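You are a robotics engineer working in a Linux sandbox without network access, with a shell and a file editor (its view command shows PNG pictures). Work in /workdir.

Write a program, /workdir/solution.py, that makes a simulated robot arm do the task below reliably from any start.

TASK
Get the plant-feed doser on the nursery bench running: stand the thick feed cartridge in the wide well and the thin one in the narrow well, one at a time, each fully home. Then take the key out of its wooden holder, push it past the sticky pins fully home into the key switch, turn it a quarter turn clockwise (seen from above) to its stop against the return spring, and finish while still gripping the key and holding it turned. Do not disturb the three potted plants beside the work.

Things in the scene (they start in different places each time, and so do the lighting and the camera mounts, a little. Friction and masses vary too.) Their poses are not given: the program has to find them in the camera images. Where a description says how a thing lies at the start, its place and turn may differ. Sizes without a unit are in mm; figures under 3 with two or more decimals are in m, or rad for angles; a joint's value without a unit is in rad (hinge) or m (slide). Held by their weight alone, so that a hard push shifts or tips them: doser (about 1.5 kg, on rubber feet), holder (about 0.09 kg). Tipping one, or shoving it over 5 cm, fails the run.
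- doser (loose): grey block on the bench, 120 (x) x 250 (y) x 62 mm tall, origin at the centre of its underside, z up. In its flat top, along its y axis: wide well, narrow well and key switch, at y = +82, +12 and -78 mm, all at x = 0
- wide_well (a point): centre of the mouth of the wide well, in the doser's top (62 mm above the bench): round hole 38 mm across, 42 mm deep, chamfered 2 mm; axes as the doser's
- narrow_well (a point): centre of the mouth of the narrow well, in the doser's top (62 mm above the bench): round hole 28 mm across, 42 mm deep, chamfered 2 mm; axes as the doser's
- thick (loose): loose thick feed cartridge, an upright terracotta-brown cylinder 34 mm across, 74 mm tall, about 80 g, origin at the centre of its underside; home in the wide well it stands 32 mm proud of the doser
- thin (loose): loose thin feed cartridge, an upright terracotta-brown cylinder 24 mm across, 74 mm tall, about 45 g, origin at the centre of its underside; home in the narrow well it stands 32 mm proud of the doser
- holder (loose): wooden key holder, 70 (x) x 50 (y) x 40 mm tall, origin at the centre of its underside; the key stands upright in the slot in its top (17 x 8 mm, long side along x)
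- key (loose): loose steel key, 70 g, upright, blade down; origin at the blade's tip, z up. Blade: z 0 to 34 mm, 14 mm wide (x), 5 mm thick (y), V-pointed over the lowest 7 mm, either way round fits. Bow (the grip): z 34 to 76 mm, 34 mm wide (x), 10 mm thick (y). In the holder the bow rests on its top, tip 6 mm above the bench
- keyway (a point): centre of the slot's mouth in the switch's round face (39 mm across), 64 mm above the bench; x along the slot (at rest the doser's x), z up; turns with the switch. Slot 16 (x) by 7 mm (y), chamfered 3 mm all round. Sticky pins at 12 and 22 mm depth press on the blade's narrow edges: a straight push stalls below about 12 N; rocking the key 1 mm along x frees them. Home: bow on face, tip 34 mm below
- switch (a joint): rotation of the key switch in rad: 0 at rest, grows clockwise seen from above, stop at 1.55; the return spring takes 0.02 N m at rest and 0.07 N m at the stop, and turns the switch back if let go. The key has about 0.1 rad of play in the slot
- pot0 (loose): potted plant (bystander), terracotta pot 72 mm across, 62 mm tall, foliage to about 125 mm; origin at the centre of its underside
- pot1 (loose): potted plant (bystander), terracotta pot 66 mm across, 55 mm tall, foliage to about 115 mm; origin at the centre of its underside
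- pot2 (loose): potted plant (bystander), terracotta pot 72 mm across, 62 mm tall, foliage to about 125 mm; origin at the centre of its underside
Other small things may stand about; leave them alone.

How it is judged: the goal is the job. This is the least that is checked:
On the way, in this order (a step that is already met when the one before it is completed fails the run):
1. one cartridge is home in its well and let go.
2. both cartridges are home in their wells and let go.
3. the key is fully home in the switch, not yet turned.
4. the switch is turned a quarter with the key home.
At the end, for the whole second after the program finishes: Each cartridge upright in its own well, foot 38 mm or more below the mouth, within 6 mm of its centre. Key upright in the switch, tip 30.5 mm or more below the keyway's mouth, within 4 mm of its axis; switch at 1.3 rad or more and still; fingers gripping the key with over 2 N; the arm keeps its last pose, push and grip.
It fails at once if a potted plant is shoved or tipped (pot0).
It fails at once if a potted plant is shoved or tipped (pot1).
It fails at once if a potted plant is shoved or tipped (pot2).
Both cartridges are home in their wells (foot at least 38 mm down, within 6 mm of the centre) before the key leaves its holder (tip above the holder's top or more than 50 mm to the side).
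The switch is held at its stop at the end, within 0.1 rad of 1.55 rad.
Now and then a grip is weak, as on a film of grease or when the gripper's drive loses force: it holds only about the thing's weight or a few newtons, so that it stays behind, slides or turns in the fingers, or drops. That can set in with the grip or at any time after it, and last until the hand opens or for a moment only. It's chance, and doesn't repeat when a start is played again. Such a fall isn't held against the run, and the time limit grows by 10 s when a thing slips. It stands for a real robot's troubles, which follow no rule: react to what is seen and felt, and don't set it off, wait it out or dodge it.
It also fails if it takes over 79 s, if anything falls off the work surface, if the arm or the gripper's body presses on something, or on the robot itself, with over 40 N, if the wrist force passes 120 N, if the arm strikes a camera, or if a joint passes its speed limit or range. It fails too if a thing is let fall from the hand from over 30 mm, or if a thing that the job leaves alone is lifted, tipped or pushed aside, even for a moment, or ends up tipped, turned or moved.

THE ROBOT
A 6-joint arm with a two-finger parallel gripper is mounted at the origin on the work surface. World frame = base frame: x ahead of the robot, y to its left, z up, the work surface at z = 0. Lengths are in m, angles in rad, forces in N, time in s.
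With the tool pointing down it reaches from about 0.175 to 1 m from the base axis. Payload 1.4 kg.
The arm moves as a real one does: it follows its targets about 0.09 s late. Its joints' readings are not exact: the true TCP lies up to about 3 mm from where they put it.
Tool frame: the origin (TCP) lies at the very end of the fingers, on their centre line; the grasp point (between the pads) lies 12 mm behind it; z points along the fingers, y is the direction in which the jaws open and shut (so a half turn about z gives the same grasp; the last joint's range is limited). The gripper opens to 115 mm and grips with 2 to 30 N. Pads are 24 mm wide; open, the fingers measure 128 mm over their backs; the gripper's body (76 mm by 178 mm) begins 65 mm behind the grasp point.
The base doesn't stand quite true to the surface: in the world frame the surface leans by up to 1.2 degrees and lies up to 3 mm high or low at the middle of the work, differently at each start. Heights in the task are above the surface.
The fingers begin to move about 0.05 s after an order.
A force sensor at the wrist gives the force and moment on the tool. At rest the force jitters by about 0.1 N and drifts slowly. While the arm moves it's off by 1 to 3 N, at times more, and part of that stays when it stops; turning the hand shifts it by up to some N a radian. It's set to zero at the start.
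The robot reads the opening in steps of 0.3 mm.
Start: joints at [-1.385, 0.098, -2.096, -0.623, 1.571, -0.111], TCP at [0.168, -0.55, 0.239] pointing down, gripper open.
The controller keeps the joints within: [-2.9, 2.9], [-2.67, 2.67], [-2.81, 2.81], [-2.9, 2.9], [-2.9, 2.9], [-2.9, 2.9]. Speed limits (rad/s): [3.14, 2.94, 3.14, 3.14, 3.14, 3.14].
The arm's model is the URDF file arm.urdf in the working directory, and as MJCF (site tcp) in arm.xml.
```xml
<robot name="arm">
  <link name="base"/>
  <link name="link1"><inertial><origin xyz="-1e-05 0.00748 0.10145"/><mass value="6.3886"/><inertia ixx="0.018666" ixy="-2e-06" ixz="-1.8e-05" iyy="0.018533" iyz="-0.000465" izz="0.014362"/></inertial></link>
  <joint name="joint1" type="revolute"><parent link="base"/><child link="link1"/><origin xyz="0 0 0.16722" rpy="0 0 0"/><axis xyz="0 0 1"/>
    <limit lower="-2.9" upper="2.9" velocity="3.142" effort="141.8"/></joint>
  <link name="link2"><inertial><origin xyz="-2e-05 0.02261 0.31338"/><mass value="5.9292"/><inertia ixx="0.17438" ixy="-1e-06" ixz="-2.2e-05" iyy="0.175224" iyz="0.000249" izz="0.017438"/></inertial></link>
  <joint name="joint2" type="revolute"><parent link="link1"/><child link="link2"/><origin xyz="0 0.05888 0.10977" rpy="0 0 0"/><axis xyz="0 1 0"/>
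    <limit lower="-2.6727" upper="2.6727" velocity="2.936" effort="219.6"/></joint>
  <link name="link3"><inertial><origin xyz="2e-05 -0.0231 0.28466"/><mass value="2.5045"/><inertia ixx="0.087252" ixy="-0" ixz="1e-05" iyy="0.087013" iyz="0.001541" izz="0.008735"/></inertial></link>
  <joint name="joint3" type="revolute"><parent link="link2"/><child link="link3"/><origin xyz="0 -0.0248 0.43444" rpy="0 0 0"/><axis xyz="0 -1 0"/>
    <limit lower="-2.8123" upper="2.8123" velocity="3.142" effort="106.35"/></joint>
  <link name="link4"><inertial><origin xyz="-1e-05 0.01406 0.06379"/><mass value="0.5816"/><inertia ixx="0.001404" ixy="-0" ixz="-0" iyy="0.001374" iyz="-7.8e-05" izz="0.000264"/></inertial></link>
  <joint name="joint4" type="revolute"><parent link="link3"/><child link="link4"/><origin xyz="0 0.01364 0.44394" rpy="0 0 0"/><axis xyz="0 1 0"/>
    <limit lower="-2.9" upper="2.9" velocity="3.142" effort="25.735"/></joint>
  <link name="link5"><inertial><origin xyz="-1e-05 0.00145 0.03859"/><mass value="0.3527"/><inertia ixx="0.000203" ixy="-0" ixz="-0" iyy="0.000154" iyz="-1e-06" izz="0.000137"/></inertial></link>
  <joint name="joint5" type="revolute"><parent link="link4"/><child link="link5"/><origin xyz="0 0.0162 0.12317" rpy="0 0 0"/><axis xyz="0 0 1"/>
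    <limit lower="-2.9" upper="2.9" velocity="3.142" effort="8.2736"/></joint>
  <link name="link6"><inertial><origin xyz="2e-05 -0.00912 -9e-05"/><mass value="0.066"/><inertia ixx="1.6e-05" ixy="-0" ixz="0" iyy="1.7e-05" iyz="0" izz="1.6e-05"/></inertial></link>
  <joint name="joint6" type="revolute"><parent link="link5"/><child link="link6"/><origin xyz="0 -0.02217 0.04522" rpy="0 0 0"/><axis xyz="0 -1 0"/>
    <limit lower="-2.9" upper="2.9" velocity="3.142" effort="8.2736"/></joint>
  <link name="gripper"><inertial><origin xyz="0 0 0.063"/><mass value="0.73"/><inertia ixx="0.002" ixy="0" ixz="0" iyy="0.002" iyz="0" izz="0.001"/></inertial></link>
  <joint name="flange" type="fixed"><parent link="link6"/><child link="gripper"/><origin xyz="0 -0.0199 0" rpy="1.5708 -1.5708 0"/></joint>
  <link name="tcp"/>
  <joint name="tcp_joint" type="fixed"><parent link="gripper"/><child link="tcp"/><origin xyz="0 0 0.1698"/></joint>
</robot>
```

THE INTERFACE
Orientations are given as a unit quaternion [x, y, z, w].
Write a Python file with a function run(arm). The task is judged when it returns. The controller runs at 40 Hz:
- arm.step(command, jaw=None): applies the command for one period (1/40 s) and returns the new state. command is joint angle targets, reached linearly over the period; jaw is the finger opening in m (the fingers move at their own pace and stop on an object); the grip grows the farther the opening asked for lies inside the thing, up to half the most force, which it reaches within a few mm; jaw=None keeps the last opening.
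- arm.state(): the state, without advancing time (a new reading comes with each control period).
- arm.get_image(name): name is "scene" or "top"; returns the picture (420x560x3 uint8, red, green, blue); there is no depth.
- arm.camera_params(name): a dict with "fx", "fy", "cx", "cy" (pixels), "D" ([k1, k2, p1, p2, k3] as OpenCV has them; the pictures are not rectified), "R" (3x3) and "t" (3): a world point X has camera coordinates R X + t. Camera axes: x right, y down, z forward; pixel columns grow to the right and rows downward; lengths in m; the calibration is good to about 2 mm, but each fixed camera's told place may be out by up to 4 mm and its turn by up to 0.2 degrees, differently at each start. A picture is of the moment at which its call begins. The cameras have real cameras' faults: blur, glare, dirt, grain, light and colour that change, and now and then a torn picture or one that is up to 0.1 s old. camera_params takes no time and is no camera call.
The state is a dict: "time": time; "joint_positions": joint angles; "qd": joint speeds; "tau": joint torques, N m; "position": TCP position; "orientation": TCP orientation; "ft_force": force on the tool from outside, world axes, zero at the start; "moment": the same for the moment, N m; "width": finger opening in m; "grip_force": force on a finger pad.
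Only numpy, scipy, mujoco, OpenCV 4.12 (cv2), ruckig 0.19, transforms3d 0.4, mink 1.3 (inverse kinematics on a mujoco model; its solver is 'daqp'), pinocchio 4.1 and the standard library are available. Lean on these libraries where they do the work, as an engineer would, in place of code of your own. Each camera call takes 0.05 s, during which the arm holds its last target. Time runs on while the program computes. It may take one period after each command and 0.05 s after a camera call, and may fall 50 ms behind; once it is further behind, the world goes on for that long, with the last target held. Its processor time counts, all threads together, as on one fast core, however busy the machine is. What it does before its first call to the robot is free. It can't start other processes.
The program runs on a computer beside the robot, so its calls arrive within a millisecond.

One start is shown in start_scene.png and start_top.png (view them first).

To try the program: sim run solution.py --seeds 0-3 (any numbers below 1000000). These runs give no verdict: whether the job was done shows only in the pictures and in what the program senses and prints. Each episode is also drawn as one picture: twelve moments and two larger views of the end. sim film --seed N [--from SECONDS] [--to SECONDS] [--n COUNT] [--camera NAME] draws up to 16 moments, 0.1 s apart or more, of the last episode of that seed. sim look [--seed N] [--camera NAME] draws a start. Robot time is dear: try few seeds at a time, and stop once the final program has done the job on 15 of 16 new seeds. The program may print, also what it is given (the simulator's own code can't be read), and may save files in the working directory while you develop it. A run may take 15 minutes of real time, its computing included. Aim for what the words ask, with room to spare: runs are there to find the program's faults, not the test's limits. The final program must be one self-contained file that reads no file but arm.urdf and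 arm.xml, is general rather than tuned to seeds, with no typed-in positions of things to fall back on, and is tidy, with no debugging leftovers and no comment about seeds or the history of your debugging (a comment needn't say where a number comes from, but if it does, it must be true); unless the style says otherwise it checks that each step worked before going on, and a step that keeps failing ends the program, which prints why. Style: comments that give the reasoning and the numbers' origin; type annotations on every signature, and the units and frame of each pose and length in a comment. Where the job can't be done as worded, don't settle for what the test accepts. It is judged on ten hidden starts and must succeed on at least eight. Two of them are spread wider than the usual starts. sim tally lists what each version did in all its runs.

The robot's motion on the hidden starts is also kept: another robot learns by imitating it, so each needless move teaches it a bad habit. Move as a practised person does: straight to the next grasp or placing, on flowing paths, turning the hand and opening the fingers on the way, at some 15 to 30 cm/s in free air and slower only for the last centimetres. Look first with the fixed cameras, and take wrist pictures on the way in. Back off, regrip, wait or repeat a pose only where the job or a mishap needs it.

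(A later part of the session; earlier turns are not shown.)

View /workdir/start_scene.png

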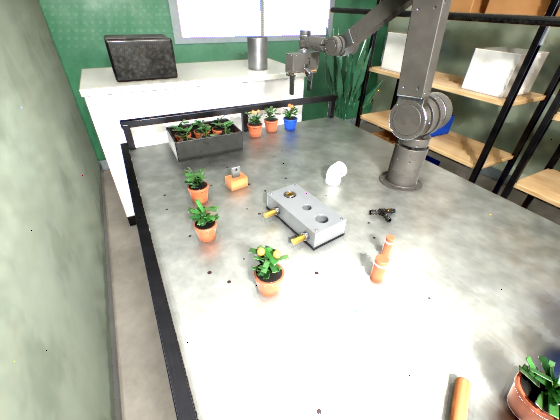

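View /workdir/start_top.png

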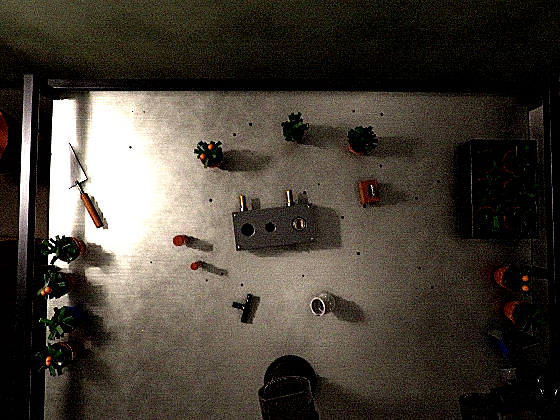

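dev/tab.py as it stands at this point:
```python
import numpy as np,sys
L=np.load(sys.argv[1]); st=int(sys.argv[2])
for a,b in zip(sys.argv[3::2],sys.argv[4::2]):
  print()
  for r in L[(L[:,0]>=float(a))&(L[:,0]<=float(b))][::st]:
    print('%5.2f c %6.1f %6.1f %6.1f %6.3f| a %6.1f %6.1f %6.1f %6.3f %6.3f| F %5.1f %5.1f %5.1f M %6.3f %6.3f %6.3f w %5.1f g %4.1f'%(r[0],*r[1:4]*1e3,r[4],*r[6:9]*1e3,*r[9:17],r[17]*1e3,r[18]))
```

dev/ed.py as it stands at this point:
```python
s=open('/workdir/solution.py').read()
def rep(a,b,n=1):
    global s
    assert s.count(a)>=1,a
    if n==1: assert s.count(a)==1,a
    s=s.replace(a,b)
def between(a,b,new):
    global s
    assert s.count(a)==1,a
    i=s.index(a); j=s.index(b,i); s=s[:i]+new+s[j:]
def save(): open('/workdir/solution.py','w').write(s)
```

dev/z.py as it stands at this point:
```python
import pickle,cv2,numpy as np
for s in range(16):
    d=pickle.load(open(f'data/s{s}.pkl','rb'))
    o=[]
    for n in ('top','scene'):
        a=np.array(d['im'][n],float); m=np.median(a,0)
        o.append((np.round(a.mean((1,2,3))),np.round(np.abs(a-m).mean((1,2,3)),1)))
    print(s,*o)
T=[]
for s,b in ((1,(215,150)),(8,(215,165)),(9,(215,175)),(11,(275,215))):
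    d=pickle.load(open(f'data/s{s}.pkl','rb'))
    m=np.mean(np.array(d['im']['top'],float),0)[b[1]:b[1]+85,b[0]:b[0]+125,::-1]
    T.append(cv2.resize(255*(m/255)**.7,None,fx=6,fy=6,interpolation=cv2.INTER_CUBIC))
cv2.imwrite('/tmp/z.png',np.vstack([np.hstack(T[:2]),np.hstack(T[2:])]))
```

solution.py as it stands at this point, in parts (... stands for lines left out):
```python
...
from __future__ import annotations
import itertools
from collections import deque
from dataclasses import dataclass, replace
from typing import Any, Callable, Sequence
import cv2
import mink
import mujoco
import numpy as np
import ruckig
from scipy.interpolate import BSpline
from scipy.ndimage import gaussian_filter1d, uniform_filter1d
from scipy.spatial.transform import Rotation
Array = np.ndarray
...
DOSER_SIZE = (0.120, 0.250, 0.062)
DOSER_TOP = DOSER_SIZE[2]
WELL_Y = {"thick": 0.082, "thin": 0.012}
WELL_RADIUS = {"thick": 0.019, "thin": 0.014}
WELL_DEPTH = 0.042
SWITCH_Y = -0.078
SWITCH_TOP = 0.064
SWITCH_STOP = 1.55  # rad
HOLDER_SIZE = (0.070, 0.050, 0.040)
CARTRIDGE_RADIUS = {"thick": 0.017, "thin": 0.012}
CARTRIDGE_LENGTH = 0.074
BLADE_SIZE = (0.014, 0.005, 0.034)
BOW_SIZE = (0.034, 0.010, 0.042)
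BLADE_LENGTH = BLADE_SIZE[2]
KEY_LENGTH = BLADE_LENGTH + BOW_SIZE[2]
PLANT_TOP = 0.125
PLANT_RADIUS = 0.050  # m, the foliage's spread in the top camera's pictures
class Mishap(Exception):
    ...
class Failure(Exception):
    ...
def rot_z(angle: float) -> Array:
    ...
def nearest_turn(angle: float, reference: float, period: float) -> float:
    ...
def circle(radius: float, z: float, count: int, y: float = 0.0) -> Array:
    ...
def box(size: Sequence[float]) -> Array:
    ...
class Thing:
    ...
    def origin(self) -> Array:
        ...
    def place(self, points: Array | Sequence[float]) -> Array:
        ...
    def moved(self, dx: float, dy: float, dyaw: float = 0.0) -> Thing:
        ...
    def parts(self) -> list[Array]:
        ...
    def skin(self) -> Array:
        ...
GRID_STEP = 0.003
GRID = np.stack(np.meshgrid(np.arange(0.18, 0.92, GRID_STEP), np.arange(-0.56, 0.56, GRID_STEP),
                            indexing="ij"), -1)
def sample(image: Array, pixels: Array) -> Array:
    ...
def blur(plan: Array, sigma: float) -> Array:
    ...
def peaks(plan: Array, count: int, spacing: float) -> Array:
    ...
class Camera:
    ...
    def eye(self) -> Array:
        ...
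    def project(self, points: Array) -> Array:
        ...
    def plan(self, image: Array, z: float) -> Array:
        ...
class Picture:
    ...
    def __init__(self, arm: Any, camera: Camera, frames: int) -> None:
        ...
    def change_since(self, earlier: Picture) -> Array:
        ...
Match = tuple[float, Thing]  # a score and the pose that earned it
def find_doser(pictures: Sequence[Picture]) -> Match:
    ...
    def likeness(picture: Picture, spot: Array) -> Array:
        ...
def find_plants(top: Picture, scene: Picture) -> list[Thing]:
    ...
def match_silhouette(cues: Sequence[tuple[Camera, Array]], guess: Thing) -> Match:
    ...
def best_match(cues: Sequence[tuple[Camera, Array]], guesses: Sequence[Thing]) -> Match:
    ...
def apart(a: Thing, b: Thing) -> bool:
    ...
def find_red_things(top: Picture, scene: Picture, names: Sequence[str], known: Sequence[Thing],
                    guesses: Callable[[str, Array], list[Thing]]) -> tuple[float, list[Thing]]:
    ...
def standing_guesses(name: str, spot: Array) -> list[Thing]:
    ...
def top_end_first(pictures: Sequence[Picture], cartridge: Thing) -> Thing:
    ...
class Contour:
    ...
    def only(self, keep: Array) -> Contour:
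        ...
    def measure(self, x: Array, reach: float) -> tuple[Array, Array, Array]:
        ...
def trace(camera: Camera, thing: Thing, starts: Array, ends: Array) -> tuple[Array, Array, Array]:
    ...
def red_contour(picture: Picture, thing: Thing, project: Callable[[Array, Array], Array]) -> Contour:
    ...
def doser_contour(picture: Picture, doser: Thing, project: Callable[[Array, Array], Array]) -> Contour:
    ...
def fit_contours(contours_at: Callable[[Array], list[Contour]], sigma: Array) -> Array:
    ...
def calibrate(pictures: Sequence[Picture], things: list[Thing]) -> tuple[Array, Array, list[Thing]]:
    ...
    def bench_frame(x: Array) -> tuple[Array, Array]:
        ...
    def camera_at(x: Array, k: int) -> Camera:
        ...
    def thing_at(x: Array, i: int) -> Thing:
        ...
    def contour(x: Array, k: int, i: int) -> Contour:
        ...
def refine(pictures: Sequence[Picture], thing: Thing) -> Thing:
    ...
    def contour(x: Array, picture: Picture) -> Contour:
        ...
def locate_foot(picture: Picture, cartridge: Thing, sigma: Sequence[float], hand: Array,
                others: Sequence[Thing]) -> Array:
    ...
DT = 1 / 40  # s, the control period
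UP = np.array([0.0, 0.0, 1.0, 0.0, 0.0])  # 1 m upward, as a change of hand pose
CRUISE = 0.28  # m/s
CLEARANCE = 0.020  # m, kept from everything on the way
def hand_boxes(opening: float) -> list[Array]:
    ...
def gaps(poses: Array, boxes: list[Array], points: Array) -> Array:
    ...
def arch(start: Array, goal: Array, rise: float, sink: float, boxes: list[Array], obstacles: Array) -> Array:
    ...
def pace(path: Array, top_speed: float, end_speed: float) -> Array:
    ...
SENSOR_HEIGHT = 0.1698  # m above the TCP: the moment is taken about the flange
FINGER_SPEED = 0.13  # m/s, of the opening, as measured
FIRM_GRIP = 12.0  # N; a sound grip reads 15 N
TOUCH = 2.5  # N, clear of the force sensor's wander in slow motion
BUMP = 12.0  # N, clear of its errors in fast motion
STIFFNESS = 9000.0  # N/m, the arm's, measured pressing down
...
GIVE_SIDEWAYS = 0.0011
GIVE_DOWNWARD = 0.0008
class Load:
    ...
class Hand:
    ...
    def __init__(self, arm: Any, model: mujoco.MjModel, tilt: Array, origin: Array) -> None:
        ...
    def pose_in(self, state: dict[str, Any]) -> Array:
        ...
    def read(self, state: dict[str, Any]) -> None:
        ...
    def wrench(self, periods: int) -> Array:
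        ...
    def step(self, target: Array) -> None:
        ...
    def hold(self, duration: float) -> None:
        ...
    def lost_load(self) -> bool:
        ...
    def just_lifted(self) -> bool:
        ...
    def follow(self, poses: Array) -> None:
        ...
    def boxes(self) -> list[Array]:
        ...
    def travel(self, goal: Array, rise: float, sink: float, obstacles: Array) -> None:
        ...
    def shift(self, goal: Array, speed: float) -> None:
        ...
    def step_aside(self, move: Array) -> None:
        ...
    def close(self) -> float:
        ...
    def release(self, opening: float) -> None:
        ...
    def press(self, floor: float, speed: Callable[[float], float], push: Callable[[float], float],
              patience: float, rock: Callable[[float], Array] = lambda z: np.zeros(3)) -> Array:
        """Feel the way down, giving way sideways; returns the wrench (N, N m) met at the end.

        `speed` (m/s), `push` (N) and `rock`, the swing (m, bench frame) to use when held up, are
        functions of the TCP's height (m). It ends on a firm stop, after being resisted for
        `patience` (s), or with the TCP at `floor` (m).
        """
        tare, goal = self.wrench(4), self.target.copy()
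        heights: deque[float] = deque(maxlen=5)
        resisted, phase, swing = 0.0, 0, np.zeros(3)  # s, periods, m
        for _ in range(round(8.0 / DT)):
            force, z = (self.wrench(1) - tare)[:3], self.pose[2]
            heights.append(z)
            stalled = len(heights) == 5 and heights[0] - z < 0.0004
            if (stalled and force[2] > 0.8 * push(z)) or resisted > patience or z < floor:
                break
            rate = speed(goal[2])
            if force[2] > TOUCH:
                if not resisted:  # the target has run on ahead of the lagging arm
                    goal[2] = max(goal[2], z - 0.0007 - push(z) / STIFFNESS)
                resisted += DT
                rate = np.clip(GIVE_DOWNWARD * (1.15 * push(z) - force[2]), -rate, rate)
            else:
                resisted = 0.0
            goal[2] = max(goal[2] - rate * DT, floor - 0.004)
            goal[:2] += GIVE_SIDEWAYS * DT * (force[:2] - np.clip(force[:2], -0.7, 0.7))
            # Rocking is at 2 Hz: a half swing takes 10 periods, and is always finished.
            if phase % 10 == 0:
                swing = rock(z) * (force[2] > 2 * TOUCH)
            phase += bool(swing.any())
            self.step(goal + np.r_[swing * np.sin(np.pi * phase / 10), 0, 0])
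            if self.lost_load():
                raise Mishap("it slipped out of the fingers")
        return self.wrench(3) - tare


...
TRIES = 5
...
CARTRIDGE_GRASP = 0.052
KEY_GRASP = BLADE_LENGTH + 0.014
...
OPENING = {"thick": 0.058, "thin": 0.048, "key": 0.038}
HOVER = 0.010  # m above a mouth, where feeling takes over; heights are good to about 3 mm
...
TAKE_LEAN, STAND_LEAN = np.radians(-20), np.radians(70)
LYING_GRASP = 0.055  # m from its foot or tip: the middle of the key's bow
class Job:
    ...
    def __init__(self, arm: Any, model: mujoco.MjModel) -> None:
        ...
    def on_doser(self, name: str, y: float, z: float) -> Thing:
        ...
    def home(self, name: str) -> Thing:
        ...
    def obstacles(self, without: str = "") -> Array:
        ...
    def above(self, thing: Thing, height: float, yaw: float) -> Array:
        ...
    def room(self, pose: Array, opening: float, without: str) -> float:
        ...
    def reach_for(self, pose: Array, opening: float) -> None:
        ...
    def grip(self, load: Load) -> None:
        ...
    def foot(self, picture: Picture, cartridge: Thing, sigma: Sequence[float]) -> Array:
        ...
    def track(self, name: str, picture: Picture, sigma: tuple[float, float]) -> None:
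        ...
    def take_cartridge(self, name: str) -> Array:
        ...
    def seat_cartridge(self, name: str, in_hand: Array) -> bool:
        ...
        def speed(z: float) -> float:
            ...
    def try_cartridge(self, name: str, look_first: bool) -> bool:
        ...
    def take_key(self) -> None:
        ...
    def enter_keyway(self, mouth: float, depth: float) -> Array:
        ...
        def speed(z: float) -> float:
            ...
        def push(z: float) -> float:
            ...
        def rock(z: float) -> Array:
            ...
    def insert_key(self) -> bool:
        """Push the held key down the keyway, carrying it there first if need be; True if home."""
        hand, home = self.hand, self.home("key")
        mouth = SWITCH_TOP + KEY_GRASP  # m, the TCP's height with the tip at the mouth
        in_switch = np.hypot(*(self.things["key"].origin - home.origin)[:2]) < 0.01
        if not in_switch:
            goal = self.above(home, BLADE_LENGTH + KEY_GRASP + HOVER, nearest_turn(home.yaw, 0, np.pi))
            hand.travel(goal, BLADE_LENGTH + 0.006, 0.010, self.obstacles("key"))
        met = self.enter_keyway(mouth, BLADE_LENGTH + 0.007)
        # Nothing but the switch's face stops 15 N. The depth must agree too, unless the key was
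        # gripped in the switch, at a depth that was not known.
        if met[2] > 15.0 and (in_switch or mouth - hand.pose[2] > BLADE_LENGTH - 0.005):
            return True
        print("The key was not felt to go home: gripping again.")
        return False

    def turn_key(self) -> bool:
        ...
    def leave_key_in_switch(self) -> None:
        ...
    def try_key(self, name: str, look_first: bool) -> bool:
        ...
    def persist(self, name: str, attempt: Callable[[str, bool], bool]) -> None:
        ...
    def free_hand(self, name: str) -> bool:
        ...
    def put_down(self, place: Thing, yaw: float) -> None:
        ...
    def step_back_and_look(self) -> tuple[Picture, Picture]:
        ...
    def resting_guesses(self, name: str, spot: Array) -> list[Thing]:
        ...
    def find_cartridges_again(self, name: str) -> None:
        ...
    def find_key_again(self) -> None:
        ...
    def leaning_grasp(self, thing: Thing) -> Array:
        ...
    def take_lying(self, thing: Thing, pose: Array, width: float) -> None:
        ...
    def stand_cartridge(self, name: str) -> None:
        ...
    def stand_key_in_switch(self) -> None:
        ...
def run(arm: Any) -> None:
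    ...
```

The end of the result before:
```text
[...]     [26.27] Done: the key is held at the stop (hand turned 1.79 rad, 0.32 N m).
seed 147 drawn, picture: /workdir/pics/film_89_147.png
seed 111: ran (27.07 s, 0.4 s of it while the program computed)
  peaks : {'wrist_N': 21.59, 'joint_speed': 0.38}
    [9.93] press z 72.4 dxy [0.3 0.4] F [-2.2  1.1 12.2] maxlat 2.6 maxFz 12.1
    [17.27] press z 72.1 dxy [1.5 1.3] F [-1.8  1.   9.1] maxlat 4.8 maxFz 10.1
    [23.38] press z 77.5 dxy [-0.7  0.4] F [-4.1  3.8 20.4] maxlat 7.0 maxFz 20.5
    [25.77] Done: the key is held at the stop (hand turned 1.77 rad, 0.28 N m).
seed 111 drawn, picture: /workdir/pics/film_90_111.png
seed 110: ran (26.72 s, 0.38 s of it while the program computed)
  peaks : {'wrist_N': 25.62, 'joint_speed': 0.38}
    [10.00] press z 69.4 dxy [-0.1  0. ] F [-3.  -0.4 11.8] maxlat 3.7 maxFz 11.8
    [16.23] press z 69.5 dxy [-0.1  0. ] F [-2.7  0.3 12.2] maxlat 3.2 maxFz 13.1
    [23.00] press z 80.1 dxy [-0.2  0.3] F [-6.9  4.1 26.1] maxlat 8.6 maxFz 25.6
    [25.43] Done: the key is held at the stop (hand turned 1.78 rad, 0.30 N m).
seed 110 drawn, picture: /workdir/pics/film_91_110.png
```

```bash
cd /workdir; python dev/tab.py data/log147.npy 1 13.1 13.7; python dev/tab.py data/log122.npy 3 16.0 17; python dev/tab.py data/log111.npy 2 15.6 16.8
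```

View /workdir/pics/film_89_147.png

```text

13.11 c  609.6  107.9   83.6  0.038| a  609.3  107.8   88.3  0.038  0.001| F  -0.2   1.0  -0.3 M  0.008 -0.002  0.008 w  23.7 g 15.0
13.13 c  609.6  107.9   82.2  0.038| a  609.3  107.8   86.4  0.038  0.001| F  -0.5   0.7  -0.4 M  0.007 -0.003  0.014 w  23.7 g 15.0
13.16 c  609.6  107.9   81.0  0.038| a  609.2  107.8   84.5  0.038  0.001| F  -0.0   0.4  -0.3 M  0.005 -0.007  0.016 w  23.7 g 15.0
13.18 c  609.6  107.9   79.9  0.038| a  609.1  107.8   82.8  0.038  0.002| F  -0.1   0.1  -0.7 M  0.009 -0.004 -0.000 w  23.7 g 15.0
13.21 c  609.6  107.9   79.0  0.038| a  609.1  107.8   81.2  0.038  0.002| F   0.4   0.3  -0.6 M  0.033 -0.043  0.008 w  23.7 g 15.0
13.23 c  609.6  107.9   78.2  0.038| a  609.0  107.8   79.8  0.038  0.002| F   0.4   0.4  -0.9 M  0.044 -0.064  0.011 w  23.7 g 15.0
13.26 c  609.6  107.9   77.5  0.038| a  609.0  107.8   78.7  0.038  0.002| F   0.1   0.4  -0.6 M  0.055 -0.076  0.012 w  23.7 g 15.0
13.28 c  609.6  107.9   76.9  0.038| a  609.0  107.9   77.7  0.038  0.002| F  -0.0   0.3  -0.6 M  0.047 -0.058  0.010 w  23.7 g 15.0
13.31 c  609.6  107.9   76.4  0.038| a  609.1  107.9   76.9  0.038  0.002| F  -0.4   0.5  -0.8 M  0.037 -0.044  0.002 w  23.7 g 15.0
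13.33 c  609.6  107.9   76.0  0.038| a  609.1  107.9   76.3  0.038  0.002| F  -0.5   0.5  -1.0 M  0.019 -0.004  0.012 w  23.7 g 15.0
13.36 c  609.6  107.9   75.6  0.038| a  609.1  107.9   75.9  0.038  0.002| F  -0.2   0.3  -1.0 M  0.005 -0.006  0.004 w  23.7 g 15.0
13.38 c  609.6  107.9   75.3  0.038| a  609.2  107.9   75.6  0.038  0.002| F  -0.2   0.5  -0.8 M  0.015 -0.014  0.008 w  23.7 g 15.0
13.41 c  609.6  107.9   74.9  0.038| a  609.3  107.9   75.4  0.038  0.001| F  -0.2   0.2  -0.7 M  0.019  0.007  0.003 w  23.7 g 15.0
13.43 c  609.6  107.9   74.5  0.038| a  609.4  107.9   75.2  0.038  0.001| F  -0.2   0.1  -0.6 M  0.010 -0.000  0.011 w  23.7 g 15.0
13.46 c  609.6  107.9   74.1  0.038| a  609.5  107.9   75.1  0.038  0.000| F  -0.2   0.2  -0.6 M  0.007 -0.005  0.007 w  23.7 g 15.0
13.48 c  609.6  107.9   73.8  0.038| a  609.6  107.9   75.0  0.038 -0.000| F  -0.3   0.3  -0.5 M  0.009 -0.010  0.008 w  23.7 g 15.0
13.51 c  609.6  107.9   73.4  0.038| a  609.8  107.9   74.9  0.038 -0.001| F  -0.6   0.4   1.9 M  0.020  0.092  0.006 w  23.7 g 15.0
13.53 c  609.6  107.9   73.0  0.038| a  610.0  108.0   74.9  0.038 -0.002| F  -1.3   0.3   4.6 M  0.000  0.221  0.003 w  23.7 g 15.0
13.56 c  609.6  107.9   73.0  0.038| a  610.3  108.0   74.9  0.038 -0.003| F  -2.1   0.1   6.5 M -0.029  0.357  0.007 w  23.7 g 15.0
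13.58 c  609.6  107.9   73.0  0.038| a  610.5  108.0   74.9  0.038 -0.004| F  -2.7   0.1   8.7 M -0.057  0.478  0.007 w  23.7 g 15.0
13.61 c  609.6  107.9   73.0  0.038| a  610.4  108.0   74.6  0.038 -0.004| F   0.2   0.3   0.4 M  0.026 -0.036  0.008 w  24.7 g  0.0
13.63 c  609.6  107.9   73.0  0.038| a  610.1  108.0   74.1  0.038 -0.003| F  -0.4   0.5  -0.4 M  0.014  0.020  0.001 w  27.1 g  0.0
13.66 c  609.6  107.9   73.0  0.038| a  610.1  108.0   73.9  0.038 -0.002| F   0.2   0.1   0.4 M  0.004 -0.017  0.009 w  30.1 g  0.0
13.68 c  609.6  107.9   73.5  0.038| a  609.9  108.0   73.6  0.038 -0.002| F  -0.3   0.3  -0.2 M  0.005  0.009  0.014 w  33.2 g  0.0

16.00 c  646.0  -89.0   79.0 -0.233| a  645.6  -88.9   81.2 -0.233  0.002| F  -0.3  -0.1  -0.7 M  0.010 -0.003  0.005 w  23.7 g 12.5
16.07 c  646.0  -89.0   76.9 -0.233| a  645.4  -88.8   77.6 -0.233  0.003| F  -0.7  -0.2  -0.8 M  0.011  0.005  0.002 w  23.7 g 12.5
16.15 c  646.0  -89.0   75.6 -0.233| a  645.6  -88.9   75.8 -0.233  0.002| F   0.1   0.4  -0.3 M  0.013 -0.004  0.001 w  23.7 g 12.5
16.23 c  646.0  -89.0   74.5 -0.233| a  645.8  -88.9   75.2 -0.233  0.001| F   0.0   0.3  -0.4 M  0.006  0.001  0.001 w  23.7 g 12.5
16.30 c  646.0  -89.0   73.4 -0.233| a  646.1  -89.0   74.8 -0.233 -0.000| F  -0.1   0.3  -0.3 M  0.004 -0.001  0.001 w  23.7 g 12.5
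16.38 c  646.0  -89.0   72.3 -0.233| a  646.2  -89.0   74.0 -0.233 -0.001| F  -0.2   0.3  -0.1 M  0.010  0.006  0.005 w  23.7 g 12.5
16.45 c  646.0  -89.0   71.1 -0.233| a  646.4  -89.1   73.1 -0.233 -0.002| F  -0.2   0.6   1.3 M  0.067 -0.019  0.008 w  23.7 g 12.5
16.52 c  646.0  -89.0   70.0 -0.233| a  646.3  -89.1   71.8 -0.233 -0.001| F   0.2   0.5   1.3 M  0.074 -0.027 -0.002 w  23.7 g 12.5
16.60 c  646.0  -89.0   68.9 -0.233| a  646.2  -89.0   70.4 -0.233 -0.001| F   0.2   0.5   1.3 M  0.074 -0.026  0.001 w  23.7 g 12.5
16.68 c  646.0  -89.0   67.8 -0.233| a  646.1  -89.0   69.1 -0.233 -0.000| F  -0.2   0.7   1.1 M  0.087 -0.024  0.007 w  23.7 g 12.5
16.75 c  646.0  -89.0   66.6 -0.233| a  646.1  -89.0   67.8 -0.233 -0.000| F  -0.0   0.6   0.8 M  0.094 -0.023 -0.005 w  23.7 g 12.5
16.82 c  646.0  -89.0   65.5 -0.233| a  646.0  -89.0   66.6 -0.233 -0.000| F  -0.1   0.8   1.2 M  0.092 -0.028  0.003 w  23.7 g 12.5
16.90 c  646.0  -89.0   64.8 -0.233| a  646.1  -89.0   65.6 -0.233 -0.000| F  -0.6   1.3   5.3 M  0.163  0.072  0.008 w  23.7 g 15.0
16.98 c  646.0  -89.0   64.8 -0.233| a  646.2  -89.1   64.9 -0.233 -0.001| F  -0.4   0.6  -0.6 M  0.019  0.036  0.009 w  27.1 g  0.0

15.60 c  568.9 -129.4  121.0  0.117| a  571.2 -129.6  124.8  0.117 -0.003| F  -0.4   0.1   0.2 M  0.004 -0.025 -0.006 w  23.7 g 15.0
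15.65 c  568.9 -129.4  119.7  0.117| a  570.9 -129.5  124.2  0.117 -0.004| F  -0.4  -0.0   0.2 M  0.012 -0.021  0.000 w  23.7 g 15.0
15.70 c  568.9 -129.4  118.5  0.117| a  570.0 -129.2  122.6  0.118 -0.004| F  -0.7   0.5  -0.1 M  0.011  0.001 -0.002 w  23.7 g 15.0
15.75 c  568.9 -129.4  117.2  0.117| a  569.2 -128.9  120.6  0.118 -0.002| F  -0.3   0.7   0.0 M  0.021  0.002  0.002 w  23.7 g 15.0
15.80 c  568.9 -129.4  116.0  0.117| a  568.8 -128.8  118.7  0.118 -0.001| F  -0.3   0.3  -0.2 M  0.017  0.012  0.003 w  23.7 g 15.0
15.85 c  568.9 -129.4  114.7  0.117| a  568.8 -128.9  117.0  0.117 -0.000| F  -0.4   0.6  -0.1 M  0.000 -0.013 -0.000 w  23.7 g 15.0
15.90 c  568.9 -129.4  113.5  0.117| a  568.9 -129.0  115.5  0.117 -0.000| F  -0.4   0.3   0.3 M  0.013 -0.015 -0.008 w  23.7 g 15.0
15.95 c  568.9 -129.4  112.2  0.117| a  569.0 -129.1  114.2  0.117 -0.000| F  -0.5   0.3   0.2 M  0.012 -0.015 -0.006 w  23.7 g 15.0
16.00 c  568.9 -129.3  112.5  0.117| a  569.8 -129.3  113.6  0.117 -0.003| F  -0.7   2.7   9.0 M  0.480  0.186 -0.021 w  23.7 g 15.0
16.05 c  568.9 -129.2  112.6  0.117| a  570.2 -129.4  113.3  0.117 -0.004| F  -1.2   2.9  10.1 M  0.530  0.222 -0.004 w  23.7 g 15.0
16.10 c  568.9 -129.2  112.0  0.117| a  569.7 -129.3  112.7  0.117 -0.003| F  -0.3   1.1  -0.8 M  0.134 -0.158 -0.002 w  23.7 g 15.0
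16.15 c  568.9 -129.2  110.7  0.117| a  569.4 -129.2  112.5  0.117 -0.001| F   0.4   1.5   0.1 M  0.181 -0.260  0.002 w  23.7 g 15.0
16.20 c  568.9 -129.1  109.5  0.117| a  569.3 -129.2  111.9  0.117 -0.001| F   0.6   1.2   0.2 M  0.214 -0.278  0.005 w  23.7 g 15.0
16.25 c  568.9 -129.1  108.0  0.117| a  569.4 -129.2  111.0  0.117 -0.002| F   0.7   1.3   0.5 M  0.203 -0.269 -0.001 w  23.7 g 15.0
16.30 c  568.9 -129.1  106.1  0.117| a  569.4 -129.2  109.5  0.117 -0.002| F   0.8   1.1   0.7 M  0.214 -0.292 -0.003 w  23.7 g 15.0
16.35 c  569.0 -129.1  103.5  0.117| a  569.3 -129.1  107.7  0.117 -0.001| F   0.9   1.2   0.2 M  0.235 -0.309  0.011 w  23.7 g 15.0
16.40 c  569.0 -129.1  100.3  0.117| a  569.4 -129.1  105.4  0.117 -0.001| F   1.2   1.1   0.2 M  0.229 -0.318  0.004 w  23.7 g 15.0
16.45 c  569.1 -129.1   96.8  0.117| a  569.4 -129.1  102.6  0.117 -0.002| F   0.6   1.3   0.3 M  0.231 -0.299  0.001 w  23.7 g 15.0
16.50 c  569.1 -129.0   93.3  0.117| a  569.4 -129.1   99.2  0.117 -0.001| F   1.0   1.3   0.8 M  0.246 -0.335 -0.003 w  23.7 g 15.0
16.55 c  569.1 -129.0   89.8  0.117| a  569.3 -129.0   95.3  0.117 -0.001| F   0.9   1.9   1.0 M  0.306 -0.417 -0.000 w  23.7 g 15.0
16.60 c  569.2 -128.9   86.3  0.117| a  569.2 -128.9   91.4  0.117 -0.000| F   1.5   2.3   0.7 M  0.368 -0.489  0.004 w  23.7 g 15.0
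16.65 c  569.3 -128.9   83.0  0.117| a  569.2 -128.9   87.6  0.117  0.000| F   2.3   2.5   0.8 M  0.401 -0.547  0.005 w  23.7 g 15.0
16.70 c  569.4 -128.8   80.5  0.117| a  569.3 -128.8   84.1  0.117  0.000| F   2.2   2.7   0.7 M  0.431 -0.596  0.013 w  23.7 g 15.0
16.75 c  569.5 -128.7   78.6  0.117| a  569.3 -128.8   81.0  0.117  0.001| F   2.7   2.4   0.6 M  0.449 -0.670  0.004 w  23.7 g 15.0
16.80 c  569.7 -128.6   77.3  0.117| a  569.3 -128.8   78.6  0.116  0.001| F   3.2   2.7   0.8 M  0.458 -0.734  0.010 w  23.7 g 15.0
```

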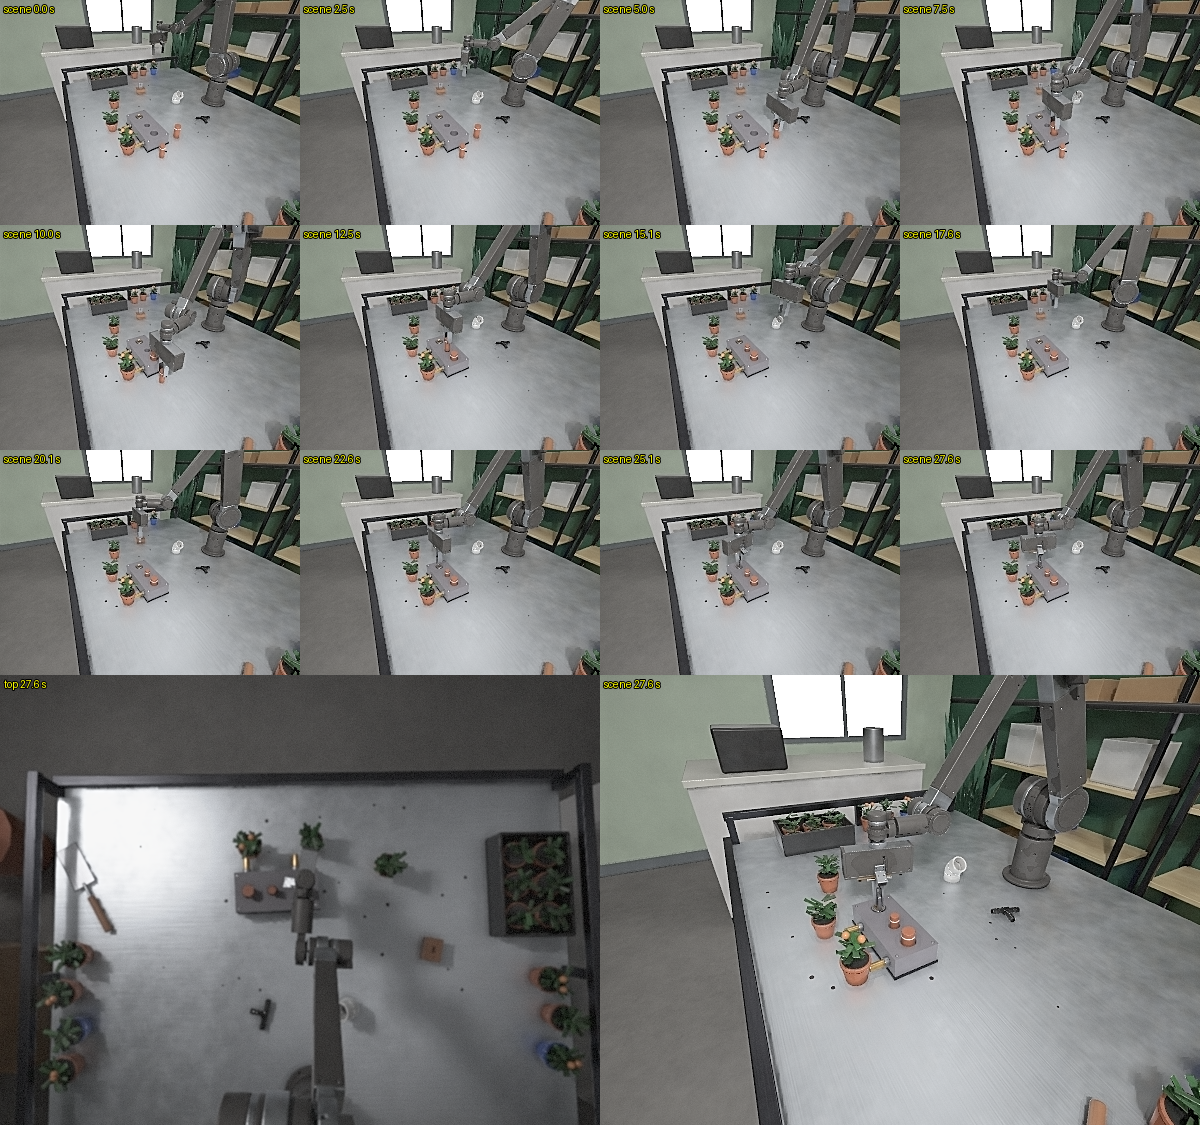

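```bash
cd /workdir; python - <<'E'
import sys; sys.path.insert(0,'dev')
from ed import *
rep('''            stalled = len(heights) == 5 and heights[0] - z < 0.0004
            if (stalled and force[2] > 0.8 * push(z)) or resisted > patience or z < floor:''','''            stalled = len(heights) == 5 and heights[0] - z < 0.0004
            if (stalled and (self.wrench(3) - tare)[2] > 0.8 * push(z)) or resisted > patience or z < floor:''')
rep("met = self.enter_keyway(mouth, BLADE_LENGTH + 0.007)","met = self.enter_keyway(mouth, BLADE_LENGTH + 0.009)")
save()
E
cat > dev/hv.py <<'E'
import sys,pickle; sys.path.insert(0,'.')
import solution as S, numpy as np, cv2, mujoco
T=[]
for s in sys.argv[1:]:
    d=pickle.load(open(f'data/p{s}.pkl','rb')); P=d['pics']
    class Fake:
        i=0
        def state(s): return P[min(s.i,len(P)-1)][1]
        def camera_params(s,n): return d['cam'][n]
        def get_image(s,n): s.i+=1; return P[s.i-1][2]
    f=Fake(); j=S.Job(f,mujoco.MjModel.from_xml_path('arm.xml')); row=[]
    last=[]
    _f=S.fit_contours
    def fc(ca,sg):
        x=_f(ca,sg); c=ca(x)[0]; last[:]=[c,x]; return x
    S.fit_contours=fc
    for name in ('thick','thin'):
        for k in ('grip','hover'):
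            p=S.Picture(f,j.scene.camera,3); pose=j.hand.pose=j.hand.target=j.hand.pose_in(p.state)
            if k=='grip': j.track(name,p,(.0003,.003)); ih=(j.things[name].origin-pose[:3])*[1,1,0]
            else: j.foot(p,S.Thing(name,*(pose[:3]+ih)[:2],pose[3],pose[2]-.052),(.0016,.0007,.004)); j.things[name]=j.home(name)
            c,x=last; print(s,name,k,np.round(x*1e3,1),len(c.points))
            o=(p.camera.project(pose[:3]-[0,0,.04])-20).astype(int)
            im=cv2.resize(P[f.i-2][2][o[1]:o[1]+40,o[0]:o[0]+40,::-1],None,fx=9,fy=9,interpolation=cv2.INTER_CUBIC)
            if len(c.points):
              a,n,w=c.measure(x,1.5)
              for q,r,ww in zip(c.project(x,c.points),a,w):
                cv2.circle(im,tuple(np.round((q-o+.5)*9).astype(int)),2,(255,0,0),-1); cv2.circle(im,tuple(np.round((r-o+.5)*9).astype(int)),int(ww*3),(0,255,0),1)
            row.append(im)
    S.fit_contours=_f
    T.append(np.hstack(row))
cv2.imwrite('/tmp/z.png',np.vstack(T))
E
python dev/hv.py 111 122 109 146
```

View /tmp/z.png

```text
111 thick grip [ 0.   0.3 -0. ] 18
111 thick hover [ 1.2 -0.2  1.7] 20
111 thin grip [-0.1  0.2  0. ] 20
111 thin hover [ 2.  -0.3  2.7] 20
122 thick grip [-0.1  1.2  0. ] 11
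122 thick hover [ 0.1  0.  -1.1] 21
122 thin grip [ 0.   0.3 -0. ] 19
122 thin hover [ 0.5 -0.   0. ] 22
109 thick grip [ 0.   1.2 -0. ] 6
109 thick hover [ 0.8 -0.3  0.6] 21
109 thin grip [-0.1 -0.6  0. ] 20
109 thin hover [ 2.2 -0.2  1.4] 21
146 thick grip [-0.   5.4 -0. ] 21
146 thick hover [ 1.3 -0.  -3.5] 22
146 thin grip [-0.1  0.4  0. ] 20
146 thin hover [ 1.8 -0.  -4.3] 22
```

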